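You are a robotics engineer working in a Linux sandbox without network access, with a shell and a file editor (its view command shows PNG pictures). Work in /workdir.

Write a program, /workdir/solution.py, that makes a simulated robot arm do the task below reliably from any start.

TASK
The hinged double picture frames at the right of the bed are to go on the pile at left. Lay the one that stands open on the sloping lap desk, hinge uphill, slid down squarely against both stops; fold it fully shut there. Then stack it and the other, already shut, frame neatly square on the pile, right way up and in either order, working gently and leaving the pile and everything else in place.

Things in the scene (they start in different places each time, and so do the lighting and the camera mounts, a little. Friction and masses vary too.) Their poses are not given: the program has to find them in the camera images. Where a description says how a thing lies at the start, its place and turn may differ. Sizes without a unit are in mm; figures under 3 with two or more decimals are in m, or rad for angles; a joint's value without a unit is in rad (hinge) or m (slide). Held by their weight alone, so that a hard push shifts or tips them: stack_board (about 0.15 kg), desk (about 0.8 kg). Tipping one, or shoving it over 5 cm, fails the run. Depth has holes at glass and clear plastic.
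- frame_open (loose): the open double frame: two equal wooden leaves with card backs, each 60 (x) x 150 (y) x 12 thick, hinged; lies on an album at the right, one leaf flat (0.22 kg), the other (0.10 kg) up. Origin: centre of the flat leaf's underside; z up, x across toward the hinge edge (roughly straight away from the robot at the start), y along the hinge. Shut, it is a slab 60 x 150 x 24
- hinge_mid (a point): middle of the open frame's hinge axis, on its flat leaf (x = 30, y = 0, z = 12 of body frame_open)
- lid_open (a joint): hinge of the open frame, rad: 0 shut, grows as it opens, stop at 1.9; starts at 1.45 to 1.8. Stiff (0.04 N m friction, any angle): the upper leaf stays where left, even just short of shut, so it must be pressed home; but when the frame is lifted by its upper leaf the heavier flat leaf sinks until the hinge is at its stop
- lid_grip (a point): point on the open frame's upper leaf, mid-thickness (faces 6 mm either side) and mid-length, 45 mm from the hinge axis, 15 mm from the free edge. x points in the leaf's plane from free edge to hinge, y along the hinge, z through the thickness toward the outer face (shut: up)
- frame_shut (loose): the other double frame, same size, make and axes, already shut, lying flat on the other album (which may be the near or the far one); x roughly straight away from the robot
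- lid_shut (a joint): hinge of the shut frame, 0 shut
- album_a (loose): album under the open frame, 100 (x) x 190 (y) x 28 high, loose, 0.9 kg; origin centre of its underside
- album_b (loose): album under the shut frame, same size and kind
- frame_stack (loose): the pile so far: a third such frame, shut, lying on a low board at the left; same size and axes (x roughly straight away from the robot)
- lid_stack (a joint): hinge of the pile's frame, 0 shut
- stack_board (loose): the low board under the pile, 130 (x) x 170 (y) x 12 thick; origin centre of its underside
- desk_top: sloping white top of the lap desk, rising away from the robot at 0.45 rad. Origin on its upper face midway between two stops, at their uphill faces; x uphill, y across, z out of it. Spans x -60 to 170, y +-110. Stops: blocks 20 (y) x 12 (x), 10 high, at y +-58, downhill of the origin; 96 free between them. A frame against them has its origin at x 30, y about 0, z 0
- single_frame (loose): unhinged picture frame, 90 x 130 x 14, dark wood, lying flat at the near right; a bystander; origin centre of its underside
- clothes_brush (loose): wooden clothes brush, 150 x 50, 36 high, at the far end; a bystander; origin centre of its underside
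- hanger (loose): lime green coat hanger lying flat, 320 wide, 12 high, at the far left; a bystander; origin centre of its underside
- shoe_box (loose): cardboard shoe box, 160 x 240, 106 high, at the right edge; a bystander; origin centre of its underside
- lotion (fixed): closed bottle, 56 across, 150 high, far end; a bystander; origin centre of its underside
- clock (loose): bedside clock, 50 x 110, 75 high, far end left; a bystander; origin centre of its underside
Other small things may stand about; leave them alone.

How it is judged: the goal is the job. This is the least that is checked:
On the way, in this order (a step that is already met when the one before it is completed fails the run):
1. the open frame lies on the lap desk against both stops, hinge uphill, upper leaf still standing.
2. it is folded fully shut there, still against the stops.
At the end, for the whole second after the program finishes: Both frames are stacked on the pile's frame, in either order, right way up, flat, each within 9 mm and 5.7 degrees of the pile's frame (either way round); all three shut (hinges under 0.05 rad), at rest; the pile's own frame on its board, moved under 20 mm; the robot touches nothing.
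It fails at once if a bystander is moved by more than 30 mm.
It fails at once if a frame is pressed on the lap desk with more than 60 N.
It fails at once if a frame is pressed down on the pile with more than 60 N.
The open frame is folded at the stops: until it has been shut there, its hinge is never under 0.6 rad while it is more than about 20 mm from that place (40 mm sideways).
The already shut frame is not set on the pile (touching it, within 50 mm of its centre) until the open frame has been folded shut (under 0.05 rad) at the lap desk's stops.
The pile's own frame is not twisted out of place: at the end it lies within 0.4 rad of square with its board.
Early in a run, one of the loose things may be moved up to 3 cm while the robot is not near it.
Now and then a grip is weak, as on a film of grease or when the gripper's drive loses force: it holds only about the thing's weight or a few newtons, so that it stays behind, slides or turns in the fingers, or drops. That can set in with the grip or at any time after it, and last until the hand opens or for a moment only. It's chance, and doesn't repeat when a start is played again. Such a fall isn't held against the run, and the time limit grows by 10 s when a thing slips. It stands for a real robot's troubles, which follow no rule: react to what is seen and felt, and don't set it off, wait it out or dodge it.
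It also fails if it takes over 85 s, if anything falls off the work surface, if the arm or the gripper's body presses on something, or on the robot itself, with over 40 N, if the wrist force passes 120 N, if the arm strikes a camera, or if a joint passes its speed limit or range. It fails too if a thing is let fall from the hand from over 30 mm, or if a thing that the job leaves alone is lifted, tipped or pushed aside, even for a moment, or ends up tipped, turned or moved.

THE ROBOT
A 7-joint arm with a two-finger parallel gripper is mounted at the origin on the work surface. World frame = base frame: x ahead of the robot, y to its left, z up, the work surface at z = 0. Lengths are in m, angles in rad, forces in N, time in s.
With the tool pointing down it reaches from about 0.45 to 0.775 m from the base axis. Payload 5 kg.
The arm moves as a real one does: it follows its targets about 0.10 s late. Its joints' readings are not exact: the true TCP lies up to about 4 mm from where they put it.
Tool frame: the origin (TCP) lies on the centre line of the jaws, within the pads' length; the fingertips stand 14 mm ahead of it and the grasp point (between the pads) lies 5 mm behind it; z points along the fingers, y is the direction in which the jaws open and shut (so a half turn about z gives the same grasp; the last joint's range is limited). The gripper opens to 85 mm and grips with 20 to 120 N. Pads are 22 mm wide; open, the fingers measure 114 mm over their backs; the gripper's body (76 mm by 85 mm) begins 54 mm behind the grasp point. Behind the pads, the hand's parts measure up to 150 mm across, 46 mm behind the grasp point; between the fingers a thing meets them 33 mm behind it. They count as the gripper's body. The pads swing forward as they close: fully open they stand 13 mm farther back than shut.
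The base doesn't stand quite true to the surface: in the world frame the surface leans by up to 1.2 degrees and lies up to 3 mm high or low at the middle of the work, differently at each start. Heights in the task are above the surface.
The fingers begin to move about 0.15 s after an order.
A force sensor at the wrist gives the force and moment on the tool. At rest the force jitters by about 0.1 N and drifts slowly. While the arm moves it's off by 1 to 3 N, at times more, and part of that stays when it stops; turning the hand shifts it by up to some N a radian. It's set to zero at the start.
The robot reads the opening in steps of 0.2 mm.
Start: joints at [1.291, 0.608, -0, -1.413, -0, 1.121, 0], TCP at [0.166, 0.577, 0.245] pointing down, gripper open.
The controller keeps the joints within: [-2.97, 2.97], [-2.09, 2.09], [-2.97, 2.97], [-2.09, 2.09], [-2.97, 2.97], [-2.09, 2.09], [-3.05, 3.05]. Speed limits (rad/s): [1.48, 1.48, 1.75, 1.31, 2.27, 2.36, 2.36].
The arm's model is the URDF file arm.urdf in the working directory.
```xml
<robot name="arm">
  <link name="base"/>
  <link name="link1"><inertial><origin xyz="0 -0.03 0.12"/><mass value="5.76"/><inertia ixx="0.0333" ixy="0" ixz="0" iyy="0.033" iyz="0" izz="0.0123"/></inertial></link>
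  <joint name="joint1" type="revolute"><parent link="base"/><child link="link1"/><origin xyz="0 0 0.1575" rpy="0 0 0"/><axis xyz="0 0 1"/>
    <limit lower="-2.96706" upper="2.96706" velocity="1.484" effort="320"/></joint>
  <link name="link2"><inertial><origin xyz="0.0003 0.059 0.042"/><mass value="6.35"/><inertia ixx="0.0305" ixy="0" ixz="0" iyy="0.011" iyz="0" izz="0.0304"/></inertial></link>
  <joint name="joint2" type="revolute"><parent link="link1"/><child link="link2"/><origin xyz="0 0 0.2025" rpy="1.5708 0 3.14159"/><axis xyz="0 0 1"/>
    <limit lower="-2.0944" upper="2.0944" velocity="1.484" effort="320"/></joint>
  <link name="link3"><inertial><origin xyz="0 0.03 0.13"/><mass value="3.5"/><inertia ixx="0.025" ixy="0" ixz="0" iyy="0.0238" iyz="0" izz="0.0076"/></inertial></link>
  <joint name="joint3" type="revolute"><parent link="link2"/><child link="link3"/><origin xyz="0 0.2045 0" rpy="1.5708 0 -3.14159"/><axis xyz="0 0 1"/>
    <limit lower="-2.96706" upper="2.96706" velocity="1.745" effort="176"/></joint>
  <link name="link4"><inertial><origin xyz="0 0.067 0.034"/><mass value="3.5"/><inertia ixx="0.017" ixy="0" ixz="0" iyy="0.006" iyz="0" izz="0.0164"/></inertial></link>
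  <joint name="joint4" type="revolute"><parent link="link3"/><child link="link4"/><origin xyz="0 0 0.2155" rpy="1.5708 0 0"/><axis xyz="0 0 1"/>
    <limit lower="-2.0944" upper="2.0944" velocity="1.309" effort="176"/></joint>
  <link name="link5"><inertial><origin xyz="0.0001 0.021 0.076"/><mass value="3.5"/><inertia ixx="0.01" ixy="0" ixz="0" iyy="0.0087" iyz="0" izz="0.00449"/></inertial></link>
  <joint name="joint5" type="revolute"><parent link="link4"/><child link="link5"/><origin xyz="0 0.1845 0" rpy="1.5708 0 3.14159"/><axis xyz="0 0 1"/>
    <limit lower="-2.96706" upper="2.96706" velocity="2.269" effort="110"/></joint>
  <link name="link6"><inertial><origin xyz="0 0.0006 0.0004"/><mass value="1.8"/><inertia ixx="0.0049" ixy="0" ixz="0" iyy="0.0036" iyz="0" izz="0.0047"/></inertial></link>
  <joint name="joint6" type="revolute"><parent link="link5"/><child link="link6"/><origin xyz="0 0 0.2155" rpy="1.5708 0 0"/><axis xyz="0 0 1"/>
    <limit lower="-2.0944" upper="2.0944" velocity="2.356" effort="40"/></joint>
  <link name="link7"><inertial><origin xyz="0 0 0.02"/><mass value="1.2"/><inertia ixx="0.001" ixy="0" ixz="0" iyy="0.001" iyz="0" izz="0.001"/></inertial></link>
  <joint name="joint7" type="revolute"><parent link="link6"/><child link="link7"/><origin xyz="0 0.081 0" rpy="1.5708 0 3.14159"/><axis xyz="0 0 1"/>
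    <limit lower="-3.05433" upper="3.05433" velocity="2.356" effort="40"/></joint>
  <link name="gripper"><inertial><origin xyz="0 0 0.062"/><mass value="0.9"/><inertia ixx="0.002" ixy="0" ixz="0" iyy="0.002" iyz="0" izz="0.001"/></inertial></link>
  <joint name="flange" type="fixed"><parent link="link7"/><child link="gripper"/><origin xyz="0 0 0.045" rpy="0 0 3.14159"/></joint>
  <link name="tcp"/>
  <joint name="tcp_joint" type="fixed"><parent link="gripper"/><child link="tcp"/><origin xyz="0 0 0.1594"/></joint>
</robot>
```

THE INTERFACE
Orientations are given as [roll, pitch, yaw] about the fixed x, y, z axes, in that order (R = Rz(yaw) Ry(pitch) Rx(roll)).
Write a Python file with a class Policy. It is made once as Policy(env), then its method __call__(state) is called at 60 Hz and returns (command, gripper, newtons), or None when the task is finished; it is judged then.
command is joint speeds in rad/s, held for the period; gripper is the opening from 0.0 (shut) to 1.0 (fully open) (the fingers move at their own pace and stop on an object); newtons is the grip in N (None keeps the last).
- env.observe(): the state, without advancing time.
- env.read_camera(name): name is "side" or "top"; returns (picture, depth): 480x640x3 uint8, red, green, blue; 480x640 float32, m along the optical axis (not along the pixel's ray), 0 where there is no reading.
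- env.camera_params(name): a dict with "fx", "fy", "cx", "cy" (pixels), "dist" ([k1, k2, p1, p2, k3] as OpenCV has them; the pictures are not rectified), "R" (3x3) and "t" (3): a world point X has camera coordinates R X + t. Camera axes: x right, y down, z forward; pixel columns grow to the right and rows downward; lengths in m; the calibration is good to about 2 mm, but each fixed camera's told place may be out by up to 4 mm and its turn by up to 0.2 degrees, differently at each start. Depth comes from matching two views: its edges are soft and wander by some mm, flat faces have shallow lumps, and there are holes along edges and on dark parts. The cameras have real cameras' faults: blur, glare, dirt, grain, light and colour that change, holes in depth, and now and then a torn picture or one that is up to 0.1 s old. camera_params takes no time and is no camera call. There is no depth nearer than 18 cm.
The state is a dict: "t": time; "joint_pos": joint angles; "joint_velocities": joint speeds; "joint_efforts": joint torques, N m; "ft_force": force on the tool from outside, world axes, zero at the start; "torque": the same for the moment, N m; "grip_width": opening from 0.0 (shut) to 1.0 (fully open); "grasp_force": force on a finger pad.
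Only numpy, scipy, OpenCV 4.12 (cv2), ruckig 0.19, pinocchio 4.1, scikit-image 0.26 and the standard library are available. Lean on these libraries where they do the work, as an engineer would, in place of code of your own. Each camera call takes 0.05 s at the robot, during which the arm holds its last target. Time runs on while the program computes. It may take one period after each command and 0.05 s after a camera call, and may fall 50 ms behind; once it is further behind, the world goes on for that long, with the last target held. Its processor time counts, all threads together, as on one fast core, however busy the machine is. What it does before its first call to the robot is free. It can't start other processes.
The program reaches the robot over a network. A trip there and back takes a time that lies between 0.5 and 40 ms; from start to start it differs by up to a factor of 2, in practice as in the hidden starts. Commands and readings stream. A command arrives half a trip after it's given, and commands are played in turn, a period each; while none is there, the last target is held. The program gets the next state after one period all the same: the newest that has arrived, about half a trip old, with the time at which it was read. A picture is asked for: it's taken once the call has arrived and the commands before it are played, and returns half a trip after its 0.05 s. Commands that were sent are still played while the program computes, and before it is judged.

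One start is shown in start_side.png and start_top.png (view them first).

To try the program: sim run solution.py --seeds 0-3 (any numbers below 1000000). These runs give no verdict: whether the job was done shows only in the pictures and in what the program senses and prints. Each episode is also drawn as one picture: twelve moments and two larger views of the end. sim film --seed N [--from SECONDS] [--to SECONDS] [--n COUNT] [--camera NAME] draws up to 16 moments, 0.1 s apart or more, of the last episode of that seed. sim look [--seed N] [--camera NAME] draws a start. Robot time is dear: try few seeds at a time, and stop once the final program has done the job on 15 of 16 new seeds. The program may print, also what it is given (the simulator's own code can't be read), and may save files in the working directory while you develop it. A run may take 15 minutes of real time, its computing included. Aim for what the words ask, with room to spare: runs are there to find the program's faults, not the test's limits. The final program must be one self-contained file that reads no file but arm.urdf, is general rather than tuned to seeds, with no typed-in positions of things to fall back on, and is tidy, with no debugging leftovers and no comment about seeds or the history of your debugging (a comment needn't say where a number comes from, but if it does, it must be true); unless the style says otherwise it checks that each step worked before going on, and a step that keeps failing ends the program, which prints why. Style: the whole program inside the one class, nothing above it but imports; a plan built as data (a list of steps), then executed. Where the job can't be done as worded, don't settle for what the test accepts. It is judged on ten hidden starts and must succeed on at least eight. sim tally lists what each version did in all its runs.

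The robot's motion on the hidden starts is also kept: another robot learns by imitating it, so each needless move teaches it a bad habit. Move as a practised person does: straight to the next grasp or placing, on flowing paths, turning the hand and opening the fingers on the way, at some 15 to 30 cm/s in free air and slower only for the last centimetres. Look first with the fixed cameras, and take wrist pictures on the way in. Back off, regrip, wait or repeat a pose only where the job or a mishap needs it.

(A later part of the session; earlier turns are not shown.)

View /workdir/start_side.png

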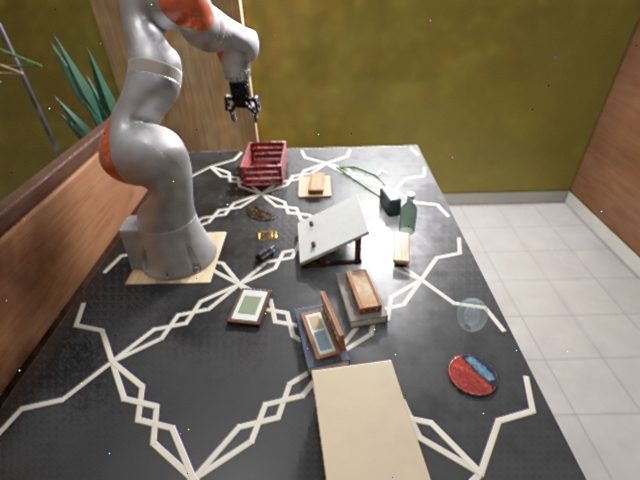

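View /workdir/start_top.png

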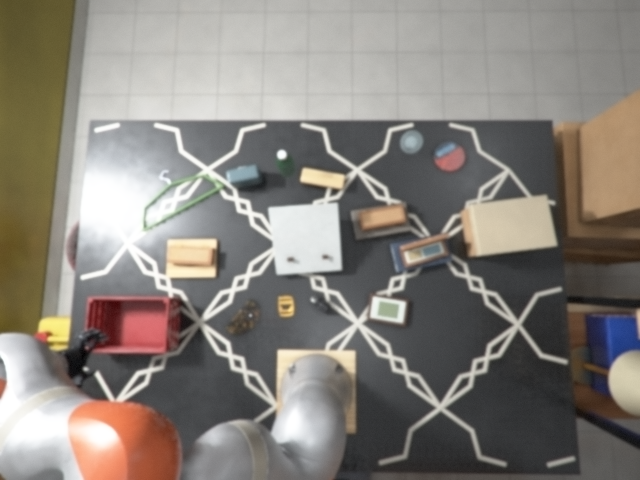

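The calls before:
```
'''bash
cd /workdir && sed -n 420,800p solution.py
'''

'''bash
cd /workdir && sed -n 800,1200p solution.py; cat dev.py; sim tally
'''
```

```text
    def grasp(self, frame, width, look):
        """Close the fingers on a frame, and use the time for a look at the scene."""
        self.opening = 0.0
        yield from self.pause(0.05)
        if look:
            yield from look(self.pictures())
        widths = deque(maxlen=4)
        for _ in range(self.RATE):
            widths.append(self.width())
            if len(widths) == widths.maxlen and np.ptp(widths) < 0.0005 and self.width() < width + 0.005:
                break
            yield
        self.note('width', self.width(), self.state['grasp_force'])
        if abs(self.width() - width) > 0.005:
            raise self.Mishap(f'the fingers closed to {1000 * self.width():.0f} mm, not {1000 * width:.0f}')
        frame.width, self.held = self.width(), frame

    def release(self, opening, free_at):
        """Open the fingers, and wait until they are so wide that the hand is free to move."""
        self.opening, self.held = opening, None
        for _ in range(2 * self.RATE):
            if self.width() > free_at:
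                return
            yield
        raise self.Mishap('the fingers do not open')

    def press(self, normal, distance):
        """Move against a surface until it pushes back firmly."""
        start = self.hand(self.target)
        self.glide(self.line(start, self.shift(*normal * -distance) @ start, 1.5 * self.CREEP))
        while self.wrenches[-1][:3] @ normal < 6.0:
            if not len(self.track):
                raise self.Mishap('nothing could be felt below the hand')
            yield
        yield from self.halt()
        yield from self.pause(0.1)

    def withdraw(self, goal):
        """Go up and aside, out of the top camera's way."""
        self.glide(self.route(goal, None, landing=False))
        yield from self.travel()
        yield from self.pause(0.1)

    def find_again(self, thing):
        """Clear the view of a thing's last place (of the whole bed, if that has failed), look, and plan anew."""
        x, y, z = self.hand(self.target)[:3, 3]
        own, site = np.arctan2(y, x), np.arctan2(thing.pose[self.Y], thing.pose[self.X])
        azimuth = site + 0.45 if -0.8 < own - site < 0.4 else own
        if thing.lost:
            azimuth = 1.25
        if abs(azimuth - own) > 0.02 or z < 0.15:
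            yield from self.withdraw(self.spin(z=azimuth) @ self.shift(np.clip(np.hypot(x, y), 0.48, 0.65), 0, 0.21))
        views = self.pictures()
        yield from self.follow(self.desk, views)
        if not self.stacked:
            yield from self.follow(self.pile, views)
        if thing is not self.pile:
            self.stacked = [frame for frame in self.stacked if frame is not thing]
            yield from self.seek(thing, views)
        self.plan = self.make_plan()

    def seek(self, frame, views):
        """Find a frame, lying flat or tilted, among what is new on the bed."""
        frame.lost = True
        isolated = [self.isolate(frame, view) for view in views]
        points = isolated[0].points
        yaws = frame.pose[self.YAW] + np.arange(-1.4, 1.5, 0.2)
        guesses = self.guesses(points, [0, 0, 0, 0, 0, 0, 1.8 * (frame.shape == 'open')], yaws)
        tops = points[cKDTree(points[:, :2]).query(guesses[:, :2])[1], self.Z]
        guesses[:, self.Z] = tops - (self.LEAF if frame.shape == 'open' else self.SLAB)
        spread = self.spread(frame.shape) + [0.003, 0.003, 0.004, 0, 0, 0.04, 0]
        pose, score = yield from self.search(frame.shape, self.resting(guesses), spread, isolated, 12)
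        pose = self.resting(pose[None])[0]
        self.note('flat', score, pose)
        tilts = [[0, 0, 0, roll, pitch, 0, 0] for roll in (-0.25, 0, 0.25) for pitch in (-0.3, 0.15, 0.6)]
        guesses = np.vstack([pose] + [guesses[i % 2::2] + tilt for i, tilt in enumerate(tilts)])
        tilted, better = yield from self.search(frame.shape, guesses, spread + [0, 0, 0, 0.1, 0.2, 0, 0], isolated, 18)
        self.note('tilted', better, tilted)
        if better > score + 0.1:
            pose, score = tilted, better
        if score < self.SEEN:
            raise self.Mishap('it is not to be seen, or it lies so that it cannot be taken')
        if frame.shape == 'shut' and np.cos(pose[self.YAW] - np.arctan2(pose[self.Y], pose[self.X]) + 0.15) < 0:
            pose[3:6] = pin.rpy.matrixToRpy((self.matrix(pose) @ self.spin(z=np.pi))[:3, :3])
        frame.shifts = dict(self.pile.shifts) if self.over_pile(pose, 0.05) else {}
        frame.lost, frame.strayed = False, True
        yield from self.refine(frame, pose, views)
        self.note('refined', frame.pose)
        if frame.shape == 'shut' and self.is_square(frame) and np.allclose(frame.pose[2:5], self.pile_place()[2:5]):
            self.stacked.append(frame)

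    def isolate(self, frame, view):
        """A view in which all that is known, other than the given frame, is set back so that nothing matches it."""
        points = self.unproject(view, np.s_[:, :])
        new = self.on_bed(points) & (points[..., self.Z] > 0.008) & (points[..., self.Z] < 0.16)
        points = points[new]
        known = np.isfinite(cKDTree(self.scenery).query(points, distance_upper_bound=0.007)[0])
        known |= self.encloses(self.desk, points, 0.01, [0.01, 0.01, 0])
        for other in [self.pile] + self.frames:
            if other is not frame:
                known |= self.encloses(other, points, 0.01, [0.01, 0.01, 0.006])
        new[new] = ~known
        depth = view.depth + np.float32(0.025) * (~new & (view.depth > 0))
        return Bag(camera=view.camera, depth=depth, points=points[~known][::3])

    def resting(self, poses):
        """The poses laid flat on what may be under them: the desk's slope, the pile, its board, an album or the bed."""
        poses = poses.copy()
        x, y, z = self.local(self.desk.pose, poses[:, :3]).T
        on_desk = (x > -0.060) & (x < 0.170) & (np.abs(y) < 0.110)
        raised = np.select([self.over_pile(poses, 0.05), self.over_pile(poses, 0.11)],
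                           [self.pile_place()[self.Z], self.BOARD], self.ALBUM)
        level = raised * (poses[:, self.Z] > raised / 2)
        poses[:, self.Z] = np.where(on_desk, poses[:, self.Z] - z / np.cos(self.SLOPE), level)
        under = np.outer(on_desk, self.desk.pose)
        spins = Rotation.from_euler('z', (poses - under)[:, self.YAW, None])
        poses[:, 3:6] = (Rotation.from_euler('xyz', under[:, 3:6]) * spins).as_euler('xyz')
        return poses

    # ---------------------------------------------------------------- geometry

    @staticmethod
    def shift(x=0.0, y=0.0, z=0.0):
        matrix = np.eye(4)
        matrix[:3, 3] = x, y, z
        return matrix

    @staticmethod
    def spin(x=0.0, y=0.0, z=0.0):
        matrix = np.eye(4)
        matrix[:3, :3] = pin.rpy.rpyToMatrix(float(x), float(y), float(z))
        return matrix

    @staticmethod
    def turn(pose):
        return Rotation.from_euler('xyz', np.asarray(pose)[..., 3:6]).as_matrix()

    def matrix(self, pose):
        return self.shift(*pose[:3]) @ self.spin(*pose[3:6])

    def local(self, pose, points):
        return (points - pose[:3]) @ self.turn(pose)

    def lid(self, pose):
        """The axes that move with the upper leaf and are the frame's own when it is shut."""
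        return self.matrix(pose) @ self.shift(*self.HINGE_AT) @ self.spin(y=pose[self.HINGE]) @ self.shift(*-self.HINGE_AT)

    @staticmethod
    def tip(opening):
        """How far the fingertips stand ahead of the TCP: each pad swings on a parallelogram."""
        return np.sqrt(0.0575 ** 2 - (opening / 2 - 0.0055) ** 2) - 0.0432

    def fingers(self, lean, opening):
        """The hand leaning about its jaw axis, with the lowest corners of its pads at z = 0."""
        return self.shift(z=self.PAD_WIDTH / 2 * abs(np.sin(lean))) @ self.spin(x=-lean) @ self.shift(z=self.tip(opening))

    def wrist(self, hand):
        """Where the wrist is, as seen from the shoulder."""
        return hand[..., :3, 3] + self.WRIST_TO_TCP * hand[..., :3, 2] - self.base[:3] @ self.SHOULDER

    def reach(self, hand):
        """The distance from shoulder to wrist, which the elbow's range bounds."""
        return np.linalg.norm(self.wrist(hand), axis=-1)

    # ---------------------------------------------------------------- paths: lists of (hand pose, speed)

    def between(self, start, goal, shares):
        poses = np.tile(start, (len(shares), 1, 1))
        turn = pin.log3(goal[:3, :3] @ start[:3, :3].T)
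        poses[:, :3, :3] = Rotation.from_rotvec(np.outer(shares, turn)).as_matrix() @ start[:3, :3]
        poses[:, :3, 3] += np.outer(shares, (goal - start)[:3, 3])
        return poses

    def line(self, start, goal, speed):
        count = int(np.linalg.norm((goal - start)[:3, 3]) / 0.006) + 2
        return [(pose, speed) for pose in self.between(start, goal, np.linspace(0, 1, count + 1)[1:])]

    def curve(self, start, leave, goal, arrive, speed, bulge=np.zeros(3)):
        """A quintic Bezier curve that sets out straight along leave, ends along -arrive and bulges between."""
        basis = self.BEZIER
        poses = self.between(start, goal, basis[:, 3:].sum(1))
        poses[:, :3, 3] += basis[:, 1:5] @ [leave / 2, leave + bulge, arrive + bulge, arrive / 2]
        return [(pose, speed) for pose in poses]

    def obstacles(self, without):
        """Points on all that stands on the bed, except the given frames."""
        x, y = np.mgrid[-0.060:0.171:0.01, -0.110:0.111:0.01].reshape(2, -1)
        slope = self.placed(self.desk.pose[None], np.c_[x, y, np.zeros((len(x), 2))])[0]
        frames = [self.placed(frame.pose[None], self.shapes[frame.shape].probes)[0]
                  for frame in [self.pile] + self.frames if frame not in without]
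        return np.vstack([self.scenery[self.scenery[:, self.Z] > 0.016][::2], slope] + frames)

    def route(self, goal, frame, landing=True):
        """The lowest arch from here to the goal that clears the base and all things but the given frame."""
        start, things = self.hand(self.target), self.obstacles([frame])
        if self.held:
            body = self.placed(frame.pose[None], self.shapes[frame.shape].corners)[0]
            body = np.c_[body, np.ones(len(body))] @ np.linalg.inv(self.lid(frame.pose) @ frame.grip).T
        else:
            body = np.array([[x, y, -0.014, 1] for x in (-0.057, 0.057) for y in (-0.02, 0.02)])

        def lacking(poses):
            """How much higher each of the hand poses has to be."""
            lack = np.full(len(poses), -1.0)
            for i, pose in enumerate(poses):
                corners = body @ pose[:3].T
                near = things[(np.abs(things[:, :2] - pose[:2, 3]) < 0.13).all(1)]
                axes = self.spin(z=np.arctan2(pose[1, 0], pose[0, 0]))[:2, :2]
                own, others = corners[:, :2] @ axes, near[:, :2] @ axes
                under = near[((others > own.min(0) - 0.012) & (others < own.max(0) + 0.012)).all(1), 2]
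                lack[i] = under.max(initial=0.0) + self.CLEARANCE - corners[:, 2].min()
            return lack

        rise, drop = np.maximum(lacking([start, goal]) - self.CLEARANCE + 0.005, 0)
        is_low = self.held or start[self.Z, 3] < 0.16
        if is_low:
            rise = max(rise, 0.005 if self.held else 0.025)
        lifted, over = self.shift(z=rise) @ start, self.shift(z=drop) @ goal
        outward = (lifted + over)[:3, 3] * [1, 1, 0]
        middle, flat = np.s_[13:-13:2], np.zeros(3)
        for bulge in np.outer(np.arange(0, 0.5, 0.02), outward / np.linalg.norm(outward)):
            poses = np.array([pose for pose, _ in self.curve(lifted, flat, over, flat, 0, bulge)])[middle]
            if self.reach(poses).min() > min(self.NEAREST + 0.01, self.reach(lifted) - 0.005):
                break
        least = min(0.085, 0.3 * np.linalg.norm((over - lifted)[:2, 3]))
        steps = np.arange(0, 0.2, 0.01)
        heights = np.array([(a, b) for a in steps + least * bool(is_low) for b in steps + least * landing])
        gained = heights @ [[0, 0.5, 1, 0, 0, 0], [0, 0, 0, 1, 0.5, 0]] @ self.BEZIER[middle].T
        short = np.maximum(lacking(poses) - gained, 0).max(1)
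        leave, arrive = heights[np.argmin((heights ** 2).sum(1) + 100 * short)]
        self.note('route', rise, drop, bulge, leave, arrive, short.min())
        return (self.line(start, lifted, self.NEAR)
                + self.curve(lifted, self.UP * leave, over, self.UP * arrive, self.CRUISE, bulge)
                + self.line(over, goal, self.NEAR))

    # ---------------------------------------------------------------- moving

    def hand(self, joints):
        pin.framesForwardKinematics(self.model, self.data, np.asarray(joints, float))
        return self.base @ self.data.oMf[self.tcp].homogeneous @ self.HAND_TO_TOOL

    def width(self):
        return self.state['grip_width'] * self.STROKE

    def solve(self, hand, joints, relax):
        """Joints for a hand pose, from joints nearby. The elbow's swivel relaxes towards upright and away from
        the last joint's limit; where the wrist would come too near the shoulder, the hand tilts to suit."""
        lack = self.NEAREST - 0.002 - self.reach(hand)
        if lack > 0:
            axis = np.cross(hand[:3, 2], self.wrist(hand)) / self.NEAREST
            hand = hand.copy()
            hand[:3, :3] = pin.exp3(axis * lack / (self.WRIST_TO_TCP * (axis @ axis))) @ hand[:3, :3]
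        tool = np.linalg.solve(self.base, hand @ self.HAND_TO_TOOL)
        wish = np.zeros(7)
        wish[2] = -joints[2]
        wish[6] = -40 * np.sign(joints[6]) * max(abs(joints[6]) - 2.65, 0)
        wish *= relax
        for _ in range(8):
            jacobian = pin.computeFrameJacobian(self.model, self.data, joints, self.tcp, pin.LOCAL_WORLD_ALIGNED)
            now = self.data.oMf[self.tcp]
            error = np.concatenate([tool[:3, 3] - now.translation, pin.log3(tool[:3, :3] @ now.rotation.T)])
            joints = joints + wish + jacobian.T @ np.linalg.solve(jacobian @ jacobian.T + 1e-6 * np.eye(6),
                                                                   error - jacobian @ wish)
            wish = np.zeros(7)
            if error @ error < 0.004 ** 2:
                break
        return joints

    def glide(self, path):
        """Lay out the track along a path, from rest to rest, within the limits of speed and acceleration."""
        poses = np.array([self.hand(self.target)] + [pose for pose, _ in path])
        moves = np.diff(poses[:, :3, 3], axis=0)
        turns = Rotation.from_matrix(poses[1:, :3, :3] @ poses[:-1, :3, :3].transpose(0, 2, 1)).magnitude()
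        lengths = np.hypot(np.linalg.norm(moves, axis=1), self.TURN_RADIUS * turns)
        keep = lengths > 1e-5
        moves, lengths, limits = moves[keep], lengths[keep], np.array([speed for _, speed in path])[keep]
        joints = [self.target]
        for pose, length in zip(poses[1:][keep], lengths):
            joints.append(self.solve(pose, joints[-1], 4 * length))
        if (np.abs(joints) > self.JOINT_RANGE - 0.003).any():
            raise self.Mishap('the way is beyond the range of a joint')
        knots = np.r_[0, np.cumsum(lengths)]
        bends = np.linalg.norm(np.diff(moves / lengths[:, None], axis=0), axis=1) / lengths[1:]
        limits[1:] = np.minimum(limits[1:], np.sqrt(self.ACCELERATION / (bends + 1e-6)))
        limits = np.minimum(limits, 0.7 * lengths / (np.abs(np.diff(joints, axis=0)) / self.JOINT_SPEED).max(1))
        along, step = np.linspace(0, knots[-1], int(knots[-1] / 0.0005) + 3, retstep=True)
        squares = limits[np.clip(np.searchsorted(knots, along) - 1, 0, len(limits) - 1)] ** 2
        squares[[0, -1]] = 0
        gain = 2 * self.ACCELERATION * along
        squares = np.minimum.accumulate(squares - gain) + gain
        squares = np.minimum.accumulate((squares + gain)[::-1])[::-1] - gain
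        speeds = np.sqrt(np.maximum(squares, 0))
        times = np.r_[0, np.cumsum(2 * step / (speeds[1:] + speeds[:-1]))]
        done = np.interp(np.arange(-3, times[-1] * self.RATE + 6) / self.RATE, times, along)
        self.track = gaussian_filter1d(CubicSpline(knots, joints)(done), 2.5, axis=0, mode='nearest', radius=5)
        self.to_go = knots[-1] - done

    def pause(self, seconds):
        for _ in range(round(seconds * self.RATE)):
            yield

    def watch(self):
        """Notice a lost frame or a collision."""
        if self.held and self.width() < self.held.width - 0.004:
            raise self.Mishap('the frame slipped from the fingers')
        if np.linalg.norm(self.wrenches[-1][:3]) > max(np.linalg.norm(self.wrenches[-4][:3]) + 4, 18):
            self.track, self.to_go = np.tile(self.state['joint_pos'], (4, 1)), np.zeros(4)
            raise self.Mishap('the hand met something on its way')

    def travel(self, until=-1.0):
        """Follow the track to its end, or until so much of it is left."""
        while len(self.track) and self.to_go[0] > until:
            self.watch()
            yield

    def brake(self):
        """Come smoothly to rest along the track."""
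        if len(self.track):
            steps = np.minimum(np.cumsum(np.linspace(1, 0, 16)) - 1, len(self.track) - 1)
            self.track = np.column_stack([np.interp(steps, np.arange(len(joint)), joint) for joint in self.track.T])
        while len(self.track):
            yield

    def feel(self, what, per_newton, per_moment=np.zeros(3)):
        """Follow the track until a weighted step in force and moment reaches 1; returns the hand's pose then."""
        weights, waited = np.r_[per_newton, per_moment], 0
        while (self.wrenches[-1] - np.median(list(self.wrenches)[:7], axis=0)) @ weights < 1:
            self.watch()
            waited += not len(self.track)
            if waited > 12:
                raise self.Mishap(f'{what} could not be felt')
            yield
        self.note('contact', self.wrenches[-1] - self.wrenches[0])
        return self.hand(self.state['joint_pos'])

    def halt(self):
        """Stop where the arm is now. It lags its target, so the target is drawn back, at first twice as far."""
        here = np.array(self.state['joint_pos'])
        self.track = here + np.outer([1, 1, 0.5, 0], here - self.target)
        while len(self.track):
            yield

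    # ---------------------------------------------------------------- shapes

    def placed(self, poses, points):
        """Where a shape's points (m x 4: x, y, z, on the upper leaf) lie for each of n poses: n x m x 3."""
        local, on_lid = np.repeat(points[None, :, :3], len(poses), 0), points[:, 3] > 0
        if on_lid.any():
            x, _, z = (points[on_lid, :3] - self.HINGE_AT).T
            cos, sin = np.cos(poses[:, 6:]), np.sin(poses[:, 6:])
            local[:, on_lid, 0] = self.HINGE_AT[0] + cos * x + sin * z
            local[:, on_lid, 2] = self.HINGE_AT[2] - sin * x + cos * z
        return local @ self.turn(poses).transpose(0, 2, 1) + poses[:, None, :3]

    def make_shapes(self):
        """A shape has layers of faces, painted in turn, and depth probes, either on it (solid) or just off it."""
        def patch(x0, x1, y0, y1, z):
            return [[x0, y0, z], [x1, y0, z], [x1, y1, z], [x0, y1, z]]

        def block(x0, x1, y0, y1, z0, z1):
            top, low = patch(x0, x1, y0, y1, z1), patch(x0, x1, y0, y1, z0)
            return [top, low[::-1]] + [[low[i - 1], low[i], top[i], top[i - 1]] for i in range(4)]

        def grid(xs, ys, z):
            return [[x, y, z] for x in xs for y in ys]

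        def rim(x0, x1, y, z, out):
            return (grid([x0 - out, x1 + out], np.linspace(-0.9 * y, 0.9 * y, 7), z)
                    + grid(np.linspace(x0 + 0.008, x1 - 0.008, 5), [-y - out, y + out], z))

        def marked(fixed, on_lid):
            return np.array([[*point, 0] for point in fixed] + [[*point, 1] for point in on_lid])

        def shape(layers, solid, clear, lid_layers=(), lid_solid=(), lid_clear=()):
            return Bag(corners=marked(*(np.reshape(sum(part, []), (-1, 3)) for part in (layers, lid_layers))),
                       layer=np.array([i for i, layer in enumerate([*layers, *lid_layers]) for _ in layer]),
                       probes=np.vstack([marked(solid, lid_solid), marked(clear, lid_clear)]),
                       solid=np.repeat([True, False], [len(solid) + len(lid_solid), len(clear) + len(lid_clear)]))

        w, h, t, b = self.WIDTH / 2, self.LENGTH / 2, self.LEAF, self.BORDER
        along = np.linspace(-0.9 * h, 0.9 * h, 7)
```

```text
        along = np.linspace(-0.9 * h, 0.9 * h, 7)
        card, mat, m = patch(b - w, w - b, b - h, h - b, 2 * t), patch(b - w, w - b, b - h, h - b, t), b + 0.007
        slab = [block(-w, w, -h, h, 0, 2 * t), [card]]
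        back = rim(-w, w, h, 2 * t, -0.006) + grid([0], along, 2 * t)
        board = grid([-w - 0.014, w + 0.014], along[1:-1], 0.0)
        edge = 0.003 - w
        return {
            'shut': shape(slab, back, rim(-w, w, h, 2 * t, 0.006)),
            'pile': shape(slab, back + board, rim(-w, w, h, 2 * t, 0.006)),
            'open': shape(
                [block(-w, w, -h, h, 0, t), [mat],
                 [patch(m - w, w - m, m - h, 0.007, t), patch(m - w, w - m, 0.013, h - m, t)]],
                grid([0.006 - w, -0.008, 0.008], along, t),
                grid([-w - 0.006], along, t) + grid([-0.02, -0.005, 0.01], [-h - 0.006, h + 0.006], t),
                [block(-w, w, -h, h, t, 2 * t), [mat[::-1], card]],
                grid([edge], np.linspace(-0.92 * h, 0.92 * h, 15), 1.5 * t),
                grid([edge], along, 0.0) + grid([edge], along, 3 * t)
                + grid([edge, edge + t], [-h - 0.009, h + 0.009], 1.5 * t)),
            'desk': shape(
                [block(-0.060, 0.170, -0.110, 0.110, -0.010, 0),
                 block(-0.012, 0, -0.068, -0.048, 0, 0.010) + block(-0.012, 0, 0.048, 0.068, 0, 0.010)],
                rim(-0.060, 0.170, 0.110, 0, -0.009) + grid([-0.03, 0.085, 0.13], [-0.07, -0.025, 0.025, 0.07], 0),
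                rim(-0.060, 0.170, 0.110, 0, 0.009))}

    @staticmethod
    def spread(shape):
        """How far a rough pose of a thing at rest may be out; 0 for what is fixed."""
        return np.array([0.006, 0.006, 0, 0, 0, 0.06, 0.1 * (shape == 'open')])

    # ---------------------------------------------------------------- cameras

    def make_camera(self, name, blur, doubt):
        """blur: of its pictures, in pixels; doubt: how far out it may place things in x and y."""
        told = self.env.camera_params(name)
        matrix = np.array([[told['fx'], 0, told['cx']], [0, told['fy'], told['cy']], [0, 0, 1]])
        R, lens = np.asarray(told['R'], float), np.asarray(told['dist'], float)
        pixels = np.dstack(np.meshgrid(np.arange(640.0), np.arange(480.0)))
        flat = cv2.undistortPoints(pixels.reshape(-1, 1, 2), matrix, lens).reshape(480, 640, 2)
        return Bag(name=name, blur=blur, doubt=np.array(doubt), R=R, centre=-R.T @ np.asarray(told['t']), scale=1.0,
                   shift=np.zeros(2), matrix=matrix, lens=lens, rays=np.dstack([flat, np.ones((480, 640))]))

    @staticmethod
    def project(camera, points):
        """Pixel column, pixel row and depth of points, in any array shape."""
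        x, y, z = np.moveaxis(((points - camera.centre) @ camera.R.T).astype(np.float32), -1, 0)
        x, y = x / z, y / z
        if camera.lens.any():
            k1, k2, p1, p2, k3 = camera.lens.tolist()
            r = x * x + y * y
            gain = 1 + r * (k1 + r * (k2 + r * k3)) + 2 * (p1 * y + p2 * x)
            x, y = x * gain + p2 * r, y * gain + p1 * r
        (fx, _, cx), (_, fy, cy), _ = camera.matrix.tolist()
        return fx * x + cx, fy * y + cy, z

    def pictures(self, *names):
        views = []
        for name in names or self.cameras:
            colour, depth = self.env.read_camera(name)
            views.append(Bag(camera=self.cameras[name], colour=colour, depth=cv2.medianBlur(depth, 3)))
        return views

    @staticmethod
    def unproject(view, part):
        """The points seen in a part of a picture; where there is no depth, the camera's own place."""
        camera = view.camera
        return (camera.rays[part] * view.depth[part][..., None] * camera.scale) @ camera.R + camera.centre

    def on_bed(self, points):
        return (np.abs(points - self.MIDDLE) < [0.36, 0.62, 0.2]).all(-1)

    def cloud(self, view, step):
        points = self.unproject(view, np.s_[::step, ::step])
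        return points[self.on_bed(points)]

    def level(self, views):
        """Find how the surface leans, and from it each camera's pose in the surface frame and its depth scale."""
        normals = []
        for view in views:
            points = self.cloud(view, 4)
            terms = np.c_[points[:, :2] - self.MIDDLE[:2], np.ones(len(points))]
            plane = np.zeros(3)
            for band in (0.03, 0.015, 0.008, 0.005, 0.004):
                near = np.abs(points[:, 2] - terms @ plane) < band
                plane = np.linalg.lstsq(terms[near], points[near, 2], rcond=None)[0]
            normal = np.array([-plane[0], -plane[1], 1.0]) / np.hypot(1, np.hypot(*plane[:2]))
            height = normal @ (view.camera.centre - self.MIDDLE)
            view.camera.scale *= float(height / (height - plane[2]))
            normals.append(normal)
        lean = Rotation.align_vectors([0, 0, 1], np.mean(normals, 0))[0].as_matrix()
        righting = np.c_[lean, self.MIDDLE - lean @ self.MIDDLE]
        self.base[:3] = righting @ self.base
        for view, normal in zip(views, normals):
            camera = view.camera
            camera.R = camera.R @ Rotation.align_vectors([0, 0, 1], normal)[0].as_matrix().T
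            camera.centre = righting @ [*camera.centre, 1]

    # ---------------------------------------------------------------- finding things

    def encloses(self, thing, points, below, above):
        """Which points lie in a thing's bounding box, widened by margins below and above along its axes."""
        own = self.local(thing.pose, self.placed(thing.pose[None], self.shapes[thing.shape].corners)[0])
        local = self.local(thing.pose, points)
        return ((local > own.min(0) - below) & (local < own.max(0) + above)).all(-1)

    def remember(self, thing, view):
        """Keep the depths at which a camera sees the thing itself."""
        window, points = self.window(view, self.placed(thing.pose[None], self.shapes[thing.shape].corners)[0])
        inside = self.encloses(thing, points, [0.004, 0.004, 0], 0.004)
        thing.depths[view.camera.name] = window, np.where(inside, view.depth[window], np.inf)

    def uncovered(self, thing, views):
        """Whether a camera now sees past where a thing was; the arm, in hiding it, can only bring depth nearer."""
        for view in views:
            window, before = thing.depths[view.camera.name]
            past = np.uint8(view.depth[window] > before + 0.008)
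            if cv2.erode(past, np.ones((2, 2), np.uint8)).sum() > 20:
                return True
        return False

    def follow(self, thing, views):
        """Bring a thing's pose up to date if it has been moved; returns whether it has."""
        if not self.uncovered(thing, views):
            return False
        before = thing.pose
        score = yield from self.locate(thing, views)
        self.note('look', thing.name, score, (thing.pose - before) * 1000)
        if np.hypot(*(thing.pose - before)[:2]) < 0.004 and abs(thing.pose - before)[self.YAW] < 0.04:
            thing.pose = before
        return thing.pose is not before

    def locate(self, thing, views):
        """Seek a thing within a few centimetres of its pose and, if it is seen, fit it; returns the depth score."""
        offsets = np.linspace(-0.036, 0.036, 9)
        guesses = thing.pose + [[x, y, 0, 0, 0, 0, 0] for x in offsets for y in offsets]
        pose, _ = yield from self.search(thing.shape, guesses, self.spread(thing.shape), views, 5)
        score = max(self.agreement(self.shapes[thing.shape], pose[None], [view])[0] for view in views)
        if score >= self.SEEN:
            yield from self.refine(thing, pose, views)
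        return score

    def guesses(self, points, pose, yaws):
        """Copies of a pose at each of the yaws, moved to every spot in x and y where the points gather."""
        cells = np.round(points[:, :2] / 0.014).astype(int)
        _, first, counts = np.unique(cells @ [1000, 1], return_index=True, return_counts=True)
        spots = cells[first[counts >= 2]] * 0.014
        if not len(spots):
            raise self.Mishap('nothing of the kind is to be seen')
        poses = np.tile(np.array(pose, float), (len(spots), len(yaws), 1))
        poses[..., :2] += spots[:, None]
        poses[..., self.YAW] = yaws
        return poses.reshape(-1, 7)

    def agreement(self, shape, poses, views):
        """How well the depth pictures bear out each pose, from -1 to 1; hidden probes count as nothing."""
        points = self.placed(poses, shape.probes)
        total = 0.0
        for view in views:
            u, v, z = self.project(view.camera, points + [*view.camera.shift, 0])
            seen = cv2.remap(view.depth, u, v, cv2.INTER_NEAREST)
            beyond = (seen * view.camera.scale - z) / 0.007
            match = np.exp(-0.5 * beyond ** 2)
            free = np.where(beyond > 0, 1 - match, 0)
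            total = total + (np.where(shape.solid, match - free, free - match) * (seen > 0)).mean(1)
        return total / len(views)

    def search(self, shape, poses, spread, views, rounds=4):
        """The pose that depth bears out best, and its score: a shrinking random search from the best guesses."""
        shape = self.shapes[shape]
        scores = self.agreement(shape, poses, views)
        for i in range(rounds):
            if i % 3 == 0:
                yield
            best = poses[np.argsort(-scores)[:12]]
            poses = best[np.arange(150) % len(best)]
            poses[len(best):] += self.random.normal(size=poses[len(best):].shape) * spread * 0.1 ** (i / rounds)
            poses[:, self.HINGE] = np.minimum(poses[:, self.HINGE], self.HINGE_STOP)
            scores = self.agreement(shape, poses, views)
        return poses[np.argmax(scores)], scores.max()

    def refine(self, thing, pose, views):
        """Set a thing's pose by fitting its painted shape to the colour pictures, from a rough pose.

        Each camera may see it shifted a little in x and y; the thing keeps those shifts for later looks."""
        shape, spread = self.shapes[thing.shape], self.spread(thing.shape)
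        free = np.flatnonzero(spread)
        on_pile = self.frames and thing in self.frames and self.over_pile(pose, 0.05)
        beneath = [lower for lower in [self.pile] + self.stacked if lower is not thing] if on_pile else []
        n = len(free)
        doubts = [view.camera.doubt / (4 if view.camera.name in thing.shifts else 1) for view in views]
        prior = np.diag(np.concatenate([spread[free]] + doubts) ** -2.0)
        likely = np.concatenate([np.zeros(n)] + [thing.shifts.get(view.camera.name, view.camera.shift) for view in views])
        change, cuts = likely.copy(), {}
        for i in range(6):
            yield
            matrix, pull = prior.copy(), prior @ (likely - change)
            for k, view in enumerate(views):
                share = np.eye(n, len(prior))
                share[[0, 1], [n + 2 * k, n + 2 * k + 1]] = 1
                seen = pose.copy()
                seen[free] += share @ change
                if i % 3 == 0:
                    cuts[k] = self.cut_out(view, shape, seen, beneath)
                if cuts[k]:
                    curvature, slope = self.colour_terms(cuts[k], shape, seen, free)
                    matrix += share.T @ curvature @ share
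                    pull += share.T @ slope
            change += 1.3 * np.linalg.solve(matrix, pull)
        thing.pose = pose.copy()
        thing.pose[free] += change[:n]
        if beneath:
            # On the pile, shadows and the frames below offer false edges: there colour is no surer than depth.
            thing.pose = (thing.pose + pose) / 2
        for view, shift in zip(views, change[n:].reshape(-1, 2)):
            thing.shifts.setdefault(view.camera.name, shift)
            self.remember(thing, view)

    def window(self, view, corners):
        """The part of a picture around some corners, and the points seen in it."""
        u, v, _ = self.project(view.camera, corners)
        low = np.clip(np.int32([v.min(), u.min()]) - 8, 0, [470, 630])
        high = np.clip(np.int32([v.max(), u.max()]) + 10, 10, [480, 640])
        window = np.s_[low[0]:high[0], low[1]:high[1]]
        return window, self.unproject(view, window)

    def cut_out(self, view, shape, pose, beneath):
        """The pixels along a thing's edges that nothing nearer hides, or None if there are too few.

        Its surroundings are modelled as sectors of free colour, overlaid with the frames beneath it."""
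        camera = view.camera
        corners = self.placed(pose[None], shape.corners)[0]
        window, points = self.window(view, corners)
        depth, origin = view.depth[window], [window[1].start, window[0].start]
        outline = np.transpose(self.project(camera, corners)[:2]) - origin
        edges = cv2.polylines(np.zeros(depth.shape, np.uint8), outline.round().astype(np.int32, order='C').reshape(-1, 4, 2), True, 1, 6)
        local, towards = self.local(pose, points), np.sign(self.local(pose, camera.centre))
        hidden = (local * towards > (self.local(pose, corners) * towards).max(0) + 0.012).any(-1)
        hidden &= (local[..., 2] > 0.012) & (depth > 0)
        hidden |= cv2.erode(np.uint8(depth == 0), np.ones((3, 3), np.uint8)) > 0
        rows, columns = np.nonzero(edges > cv2.dilate(np.uint8(hidden), np.ones((5, 5), np.uint8)))
        if len(rows) < 150:
            return None
        pixels = np.float32([columns + origin[0], rows + origin[1], np.ones(len(rows))])
        bearing = np.arctan2(rows / depth.shape[0] - 0.5, columns / depth.shape[1] - 0.5)
        spokes, gap = np.linspace(0, 2 * np.pi, 20, endpoint=False, retstep=True)
        around = np.maximum(1 - np.abs((bearing - spokes[:, None] + np.pi) % (2 * np.pi) - np.pi) / gap, 0)
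        for lower in beneath:
            seen = lower.pose + np.r_[lower.shifts[camera.name], np.zeros(5)]
            cover, rest = self.paint(camera, self.shapes['shut'], seen[None], pixels)
            around = np.vstack([around * rest, cover[0]])
        colour = np.float32(view.colour[window][rows, columns])
        return Bag(camera=camera, pixels=pixels, around=np.float32(around), colour=colour - colour.mean(0),
                   weight=np.ones(len(rows), np.float32))

    def paint(self, camera, shape, poses, pixels):
        """For each pose, the share of every pixel that each visible face covers, and the share left uncovered."""
        u, v, _ = self.project(camera, self.placed(poses, shape.corners))
        quads = np.stack([u, v], -1).reshape(len(poses), -1, 4, 2)
        inward = (np.roll(quads, -1, 2) - quads)[..., ::-1] * np.float32([1, -1])
        facing = (inward[0] * quads[0]).sum((1, 2)) < -4
        quads, inward, layer = quads[:, facing], inward[:, facing], shape.layer[facing]
        inward *= 0.85 / camera.blur / np.linalg.norm(inward, axis=-1, keepdims=True)
        lines = np.concatenate([inward, -(inward * quads).sum(-1, keepdims=True)], -1)
        sides = 0.5 * np.tanh(lines.reshape(-1, 3) @ pixels).reshape(len(poses), -1, 4, pixels.shape[1])
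        cover = np.maximum(sides[:, :, 0] + sides[:, :, 2], 0) * np.maximum(sides[:, :, 1] + sides[:, :, 3], 0)
        rest = np.ones((len(poses), pixels.shape[1]), np.float32)
        for i in np.unique(layer)[::-1]:
            clear = np.maximum(1 - cover[:, layer == i].sum(1), 0)
            cover[:, layer == i] *= rest[:, None]
            rest *= clear
        return cover, rest

    def colour_terms(self, cut, shape, pose, free):
        """Robust normal equations for a change of pose; the colours of faces and surroundings are solved out."""
        steps = np.float32(np.where(free < 3, 0.0004, 0.006))
        poses = np.repeat(pose[None], len(free) + 1, 0)
        poses[np.arange(len(free)) + 1, free] += steps
        cover, rest = self.paint(cut.camera, shape, poses, cut.pixels)
        basis = np.vstack([cover[0], rest[0] * cut.around])
        weighted = basis * cut.weight
        best_colours = np.float32(np.linalg.inv(weighted @ basis.T + 0.05 * np.eye(len(basis)))) @ weighted
        faces, around = np.split(best_colours @ cut.colour, [cover.shape[1]])
        drawn = cover.transpose(0, 2, 1) @ faces + rest[..., None] * (cut.around.T @ around)
        error = cut.colour - drawn[0]
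        square = (error ** 2).mean(1)
        noise = float(np.median(square)) + 4.0
        cut.weight = 1 / (1 + square / (4 * noise))
        slopes = (drawn[1:] - drawn[0]) / steps[:, None, None]
        slopes -= basis.T @ (best_colours @ slopes)
        weighted = (slopes * cut.weight[:, None]).reshape(len(free), -1) / (40 * noise)
        return weighted @ slopes.reshape(len(free), -1).T, weighted @ error.ravel()
import numpy as np, pickle, os, time, traceback
ns={}
exec(compile(open('solution.py').read(),'solution.py','exec'),ns)
np.set_printoptions(precision=4,suppress=True,linewidth=200)
Base=ns['Policy']
class Policy(Base):
    def __init__(s,env):
        s.log=[];s.pics=[];s.notes=[]
        super().__init__(env)
        s.inj=eval(open('inject.txt').read());s.n=0;s.was=None;s.t0=0
    def note(s,*a):
        t=s.state['t'];s.notes.append((t,a));print('%.2f'%t,*[round(float(x),4) if isinstance(x,(float,np.floating)) else x for x in a])
    def pictures(s,*n):
        v=super().pictures(*n)
        s.pics.append((s.state['t'],[(x.camera.name,x.colour,x.depth) for x in v],s.env.observe(),s.target.copy()))
        return v
    def __call__(s,st):
        t0=time.process_time()
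        try: r=super().__call__(st)
        except Exception: print(traceback.format_exc());r=None
        if s.held is not None and s.was is None: s.n+=1;s.t0=st['t'];s.w0=s.held.width
        s.was=s.held
        if r is not None and s.n in s.inj:
            a,dur,gap=s.inj[s.n]
            if a<=st['t']-s.t0<a+dur:
                if not hasattr(s,'said%d'%s.n): setattr(s,'said%d'%s.n,1);s.note('INJECT',s.hand(st['joint_pos'])[:3,3])
                r=(r[0],(s.w0+gap)/.085,r[2])
        s.log.append(dict(st,target=s.target.copy(),opening=s.opening,cpu=time.process_time()-t0))
        if r is None:
            k=len(os.listdir('logs'));print('log',k)
            pickle.dump(dict(log=s.log,pics=s.pics[:6]+s.pics[6:][-8:],notes=s.notes,base=s.base,cams={c:s.env.camera_params(c) for c in('top','side')}),open('logs/%d.pkl'%k,'wb'))
        return r
version 1, grab.py: 1 runs, on seeds 0; peak wrist force 0 N, highest fall 0 mm, largest shift of a thing to be left alone 0 mm
version 2, grab.py: 7 runs, on seeds 1-7; peak wrist force 0 N, highest fall 0 mm, largest shift of a thing to be left alone 0 mm
version 3, dev.py: 14 runs, on seeds 2-5,7-13; peak wrist force 53 N, highest fall 0 mm, largest shift of a thing to be left alone 0 mm
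version 4, dev.py: 8 runs, on seeds 14-16; peak wrist force 148 N, highest fall 65 mm, largest shift of a thing to be left alone 7 mm
version 5, dev.py: 3 runs, on seeds 17-19; peak wrist force 32 N, highest fall 1 mm, largest shift of a thing to be left alone 0 mm
The program as it stands hasn't run.
```

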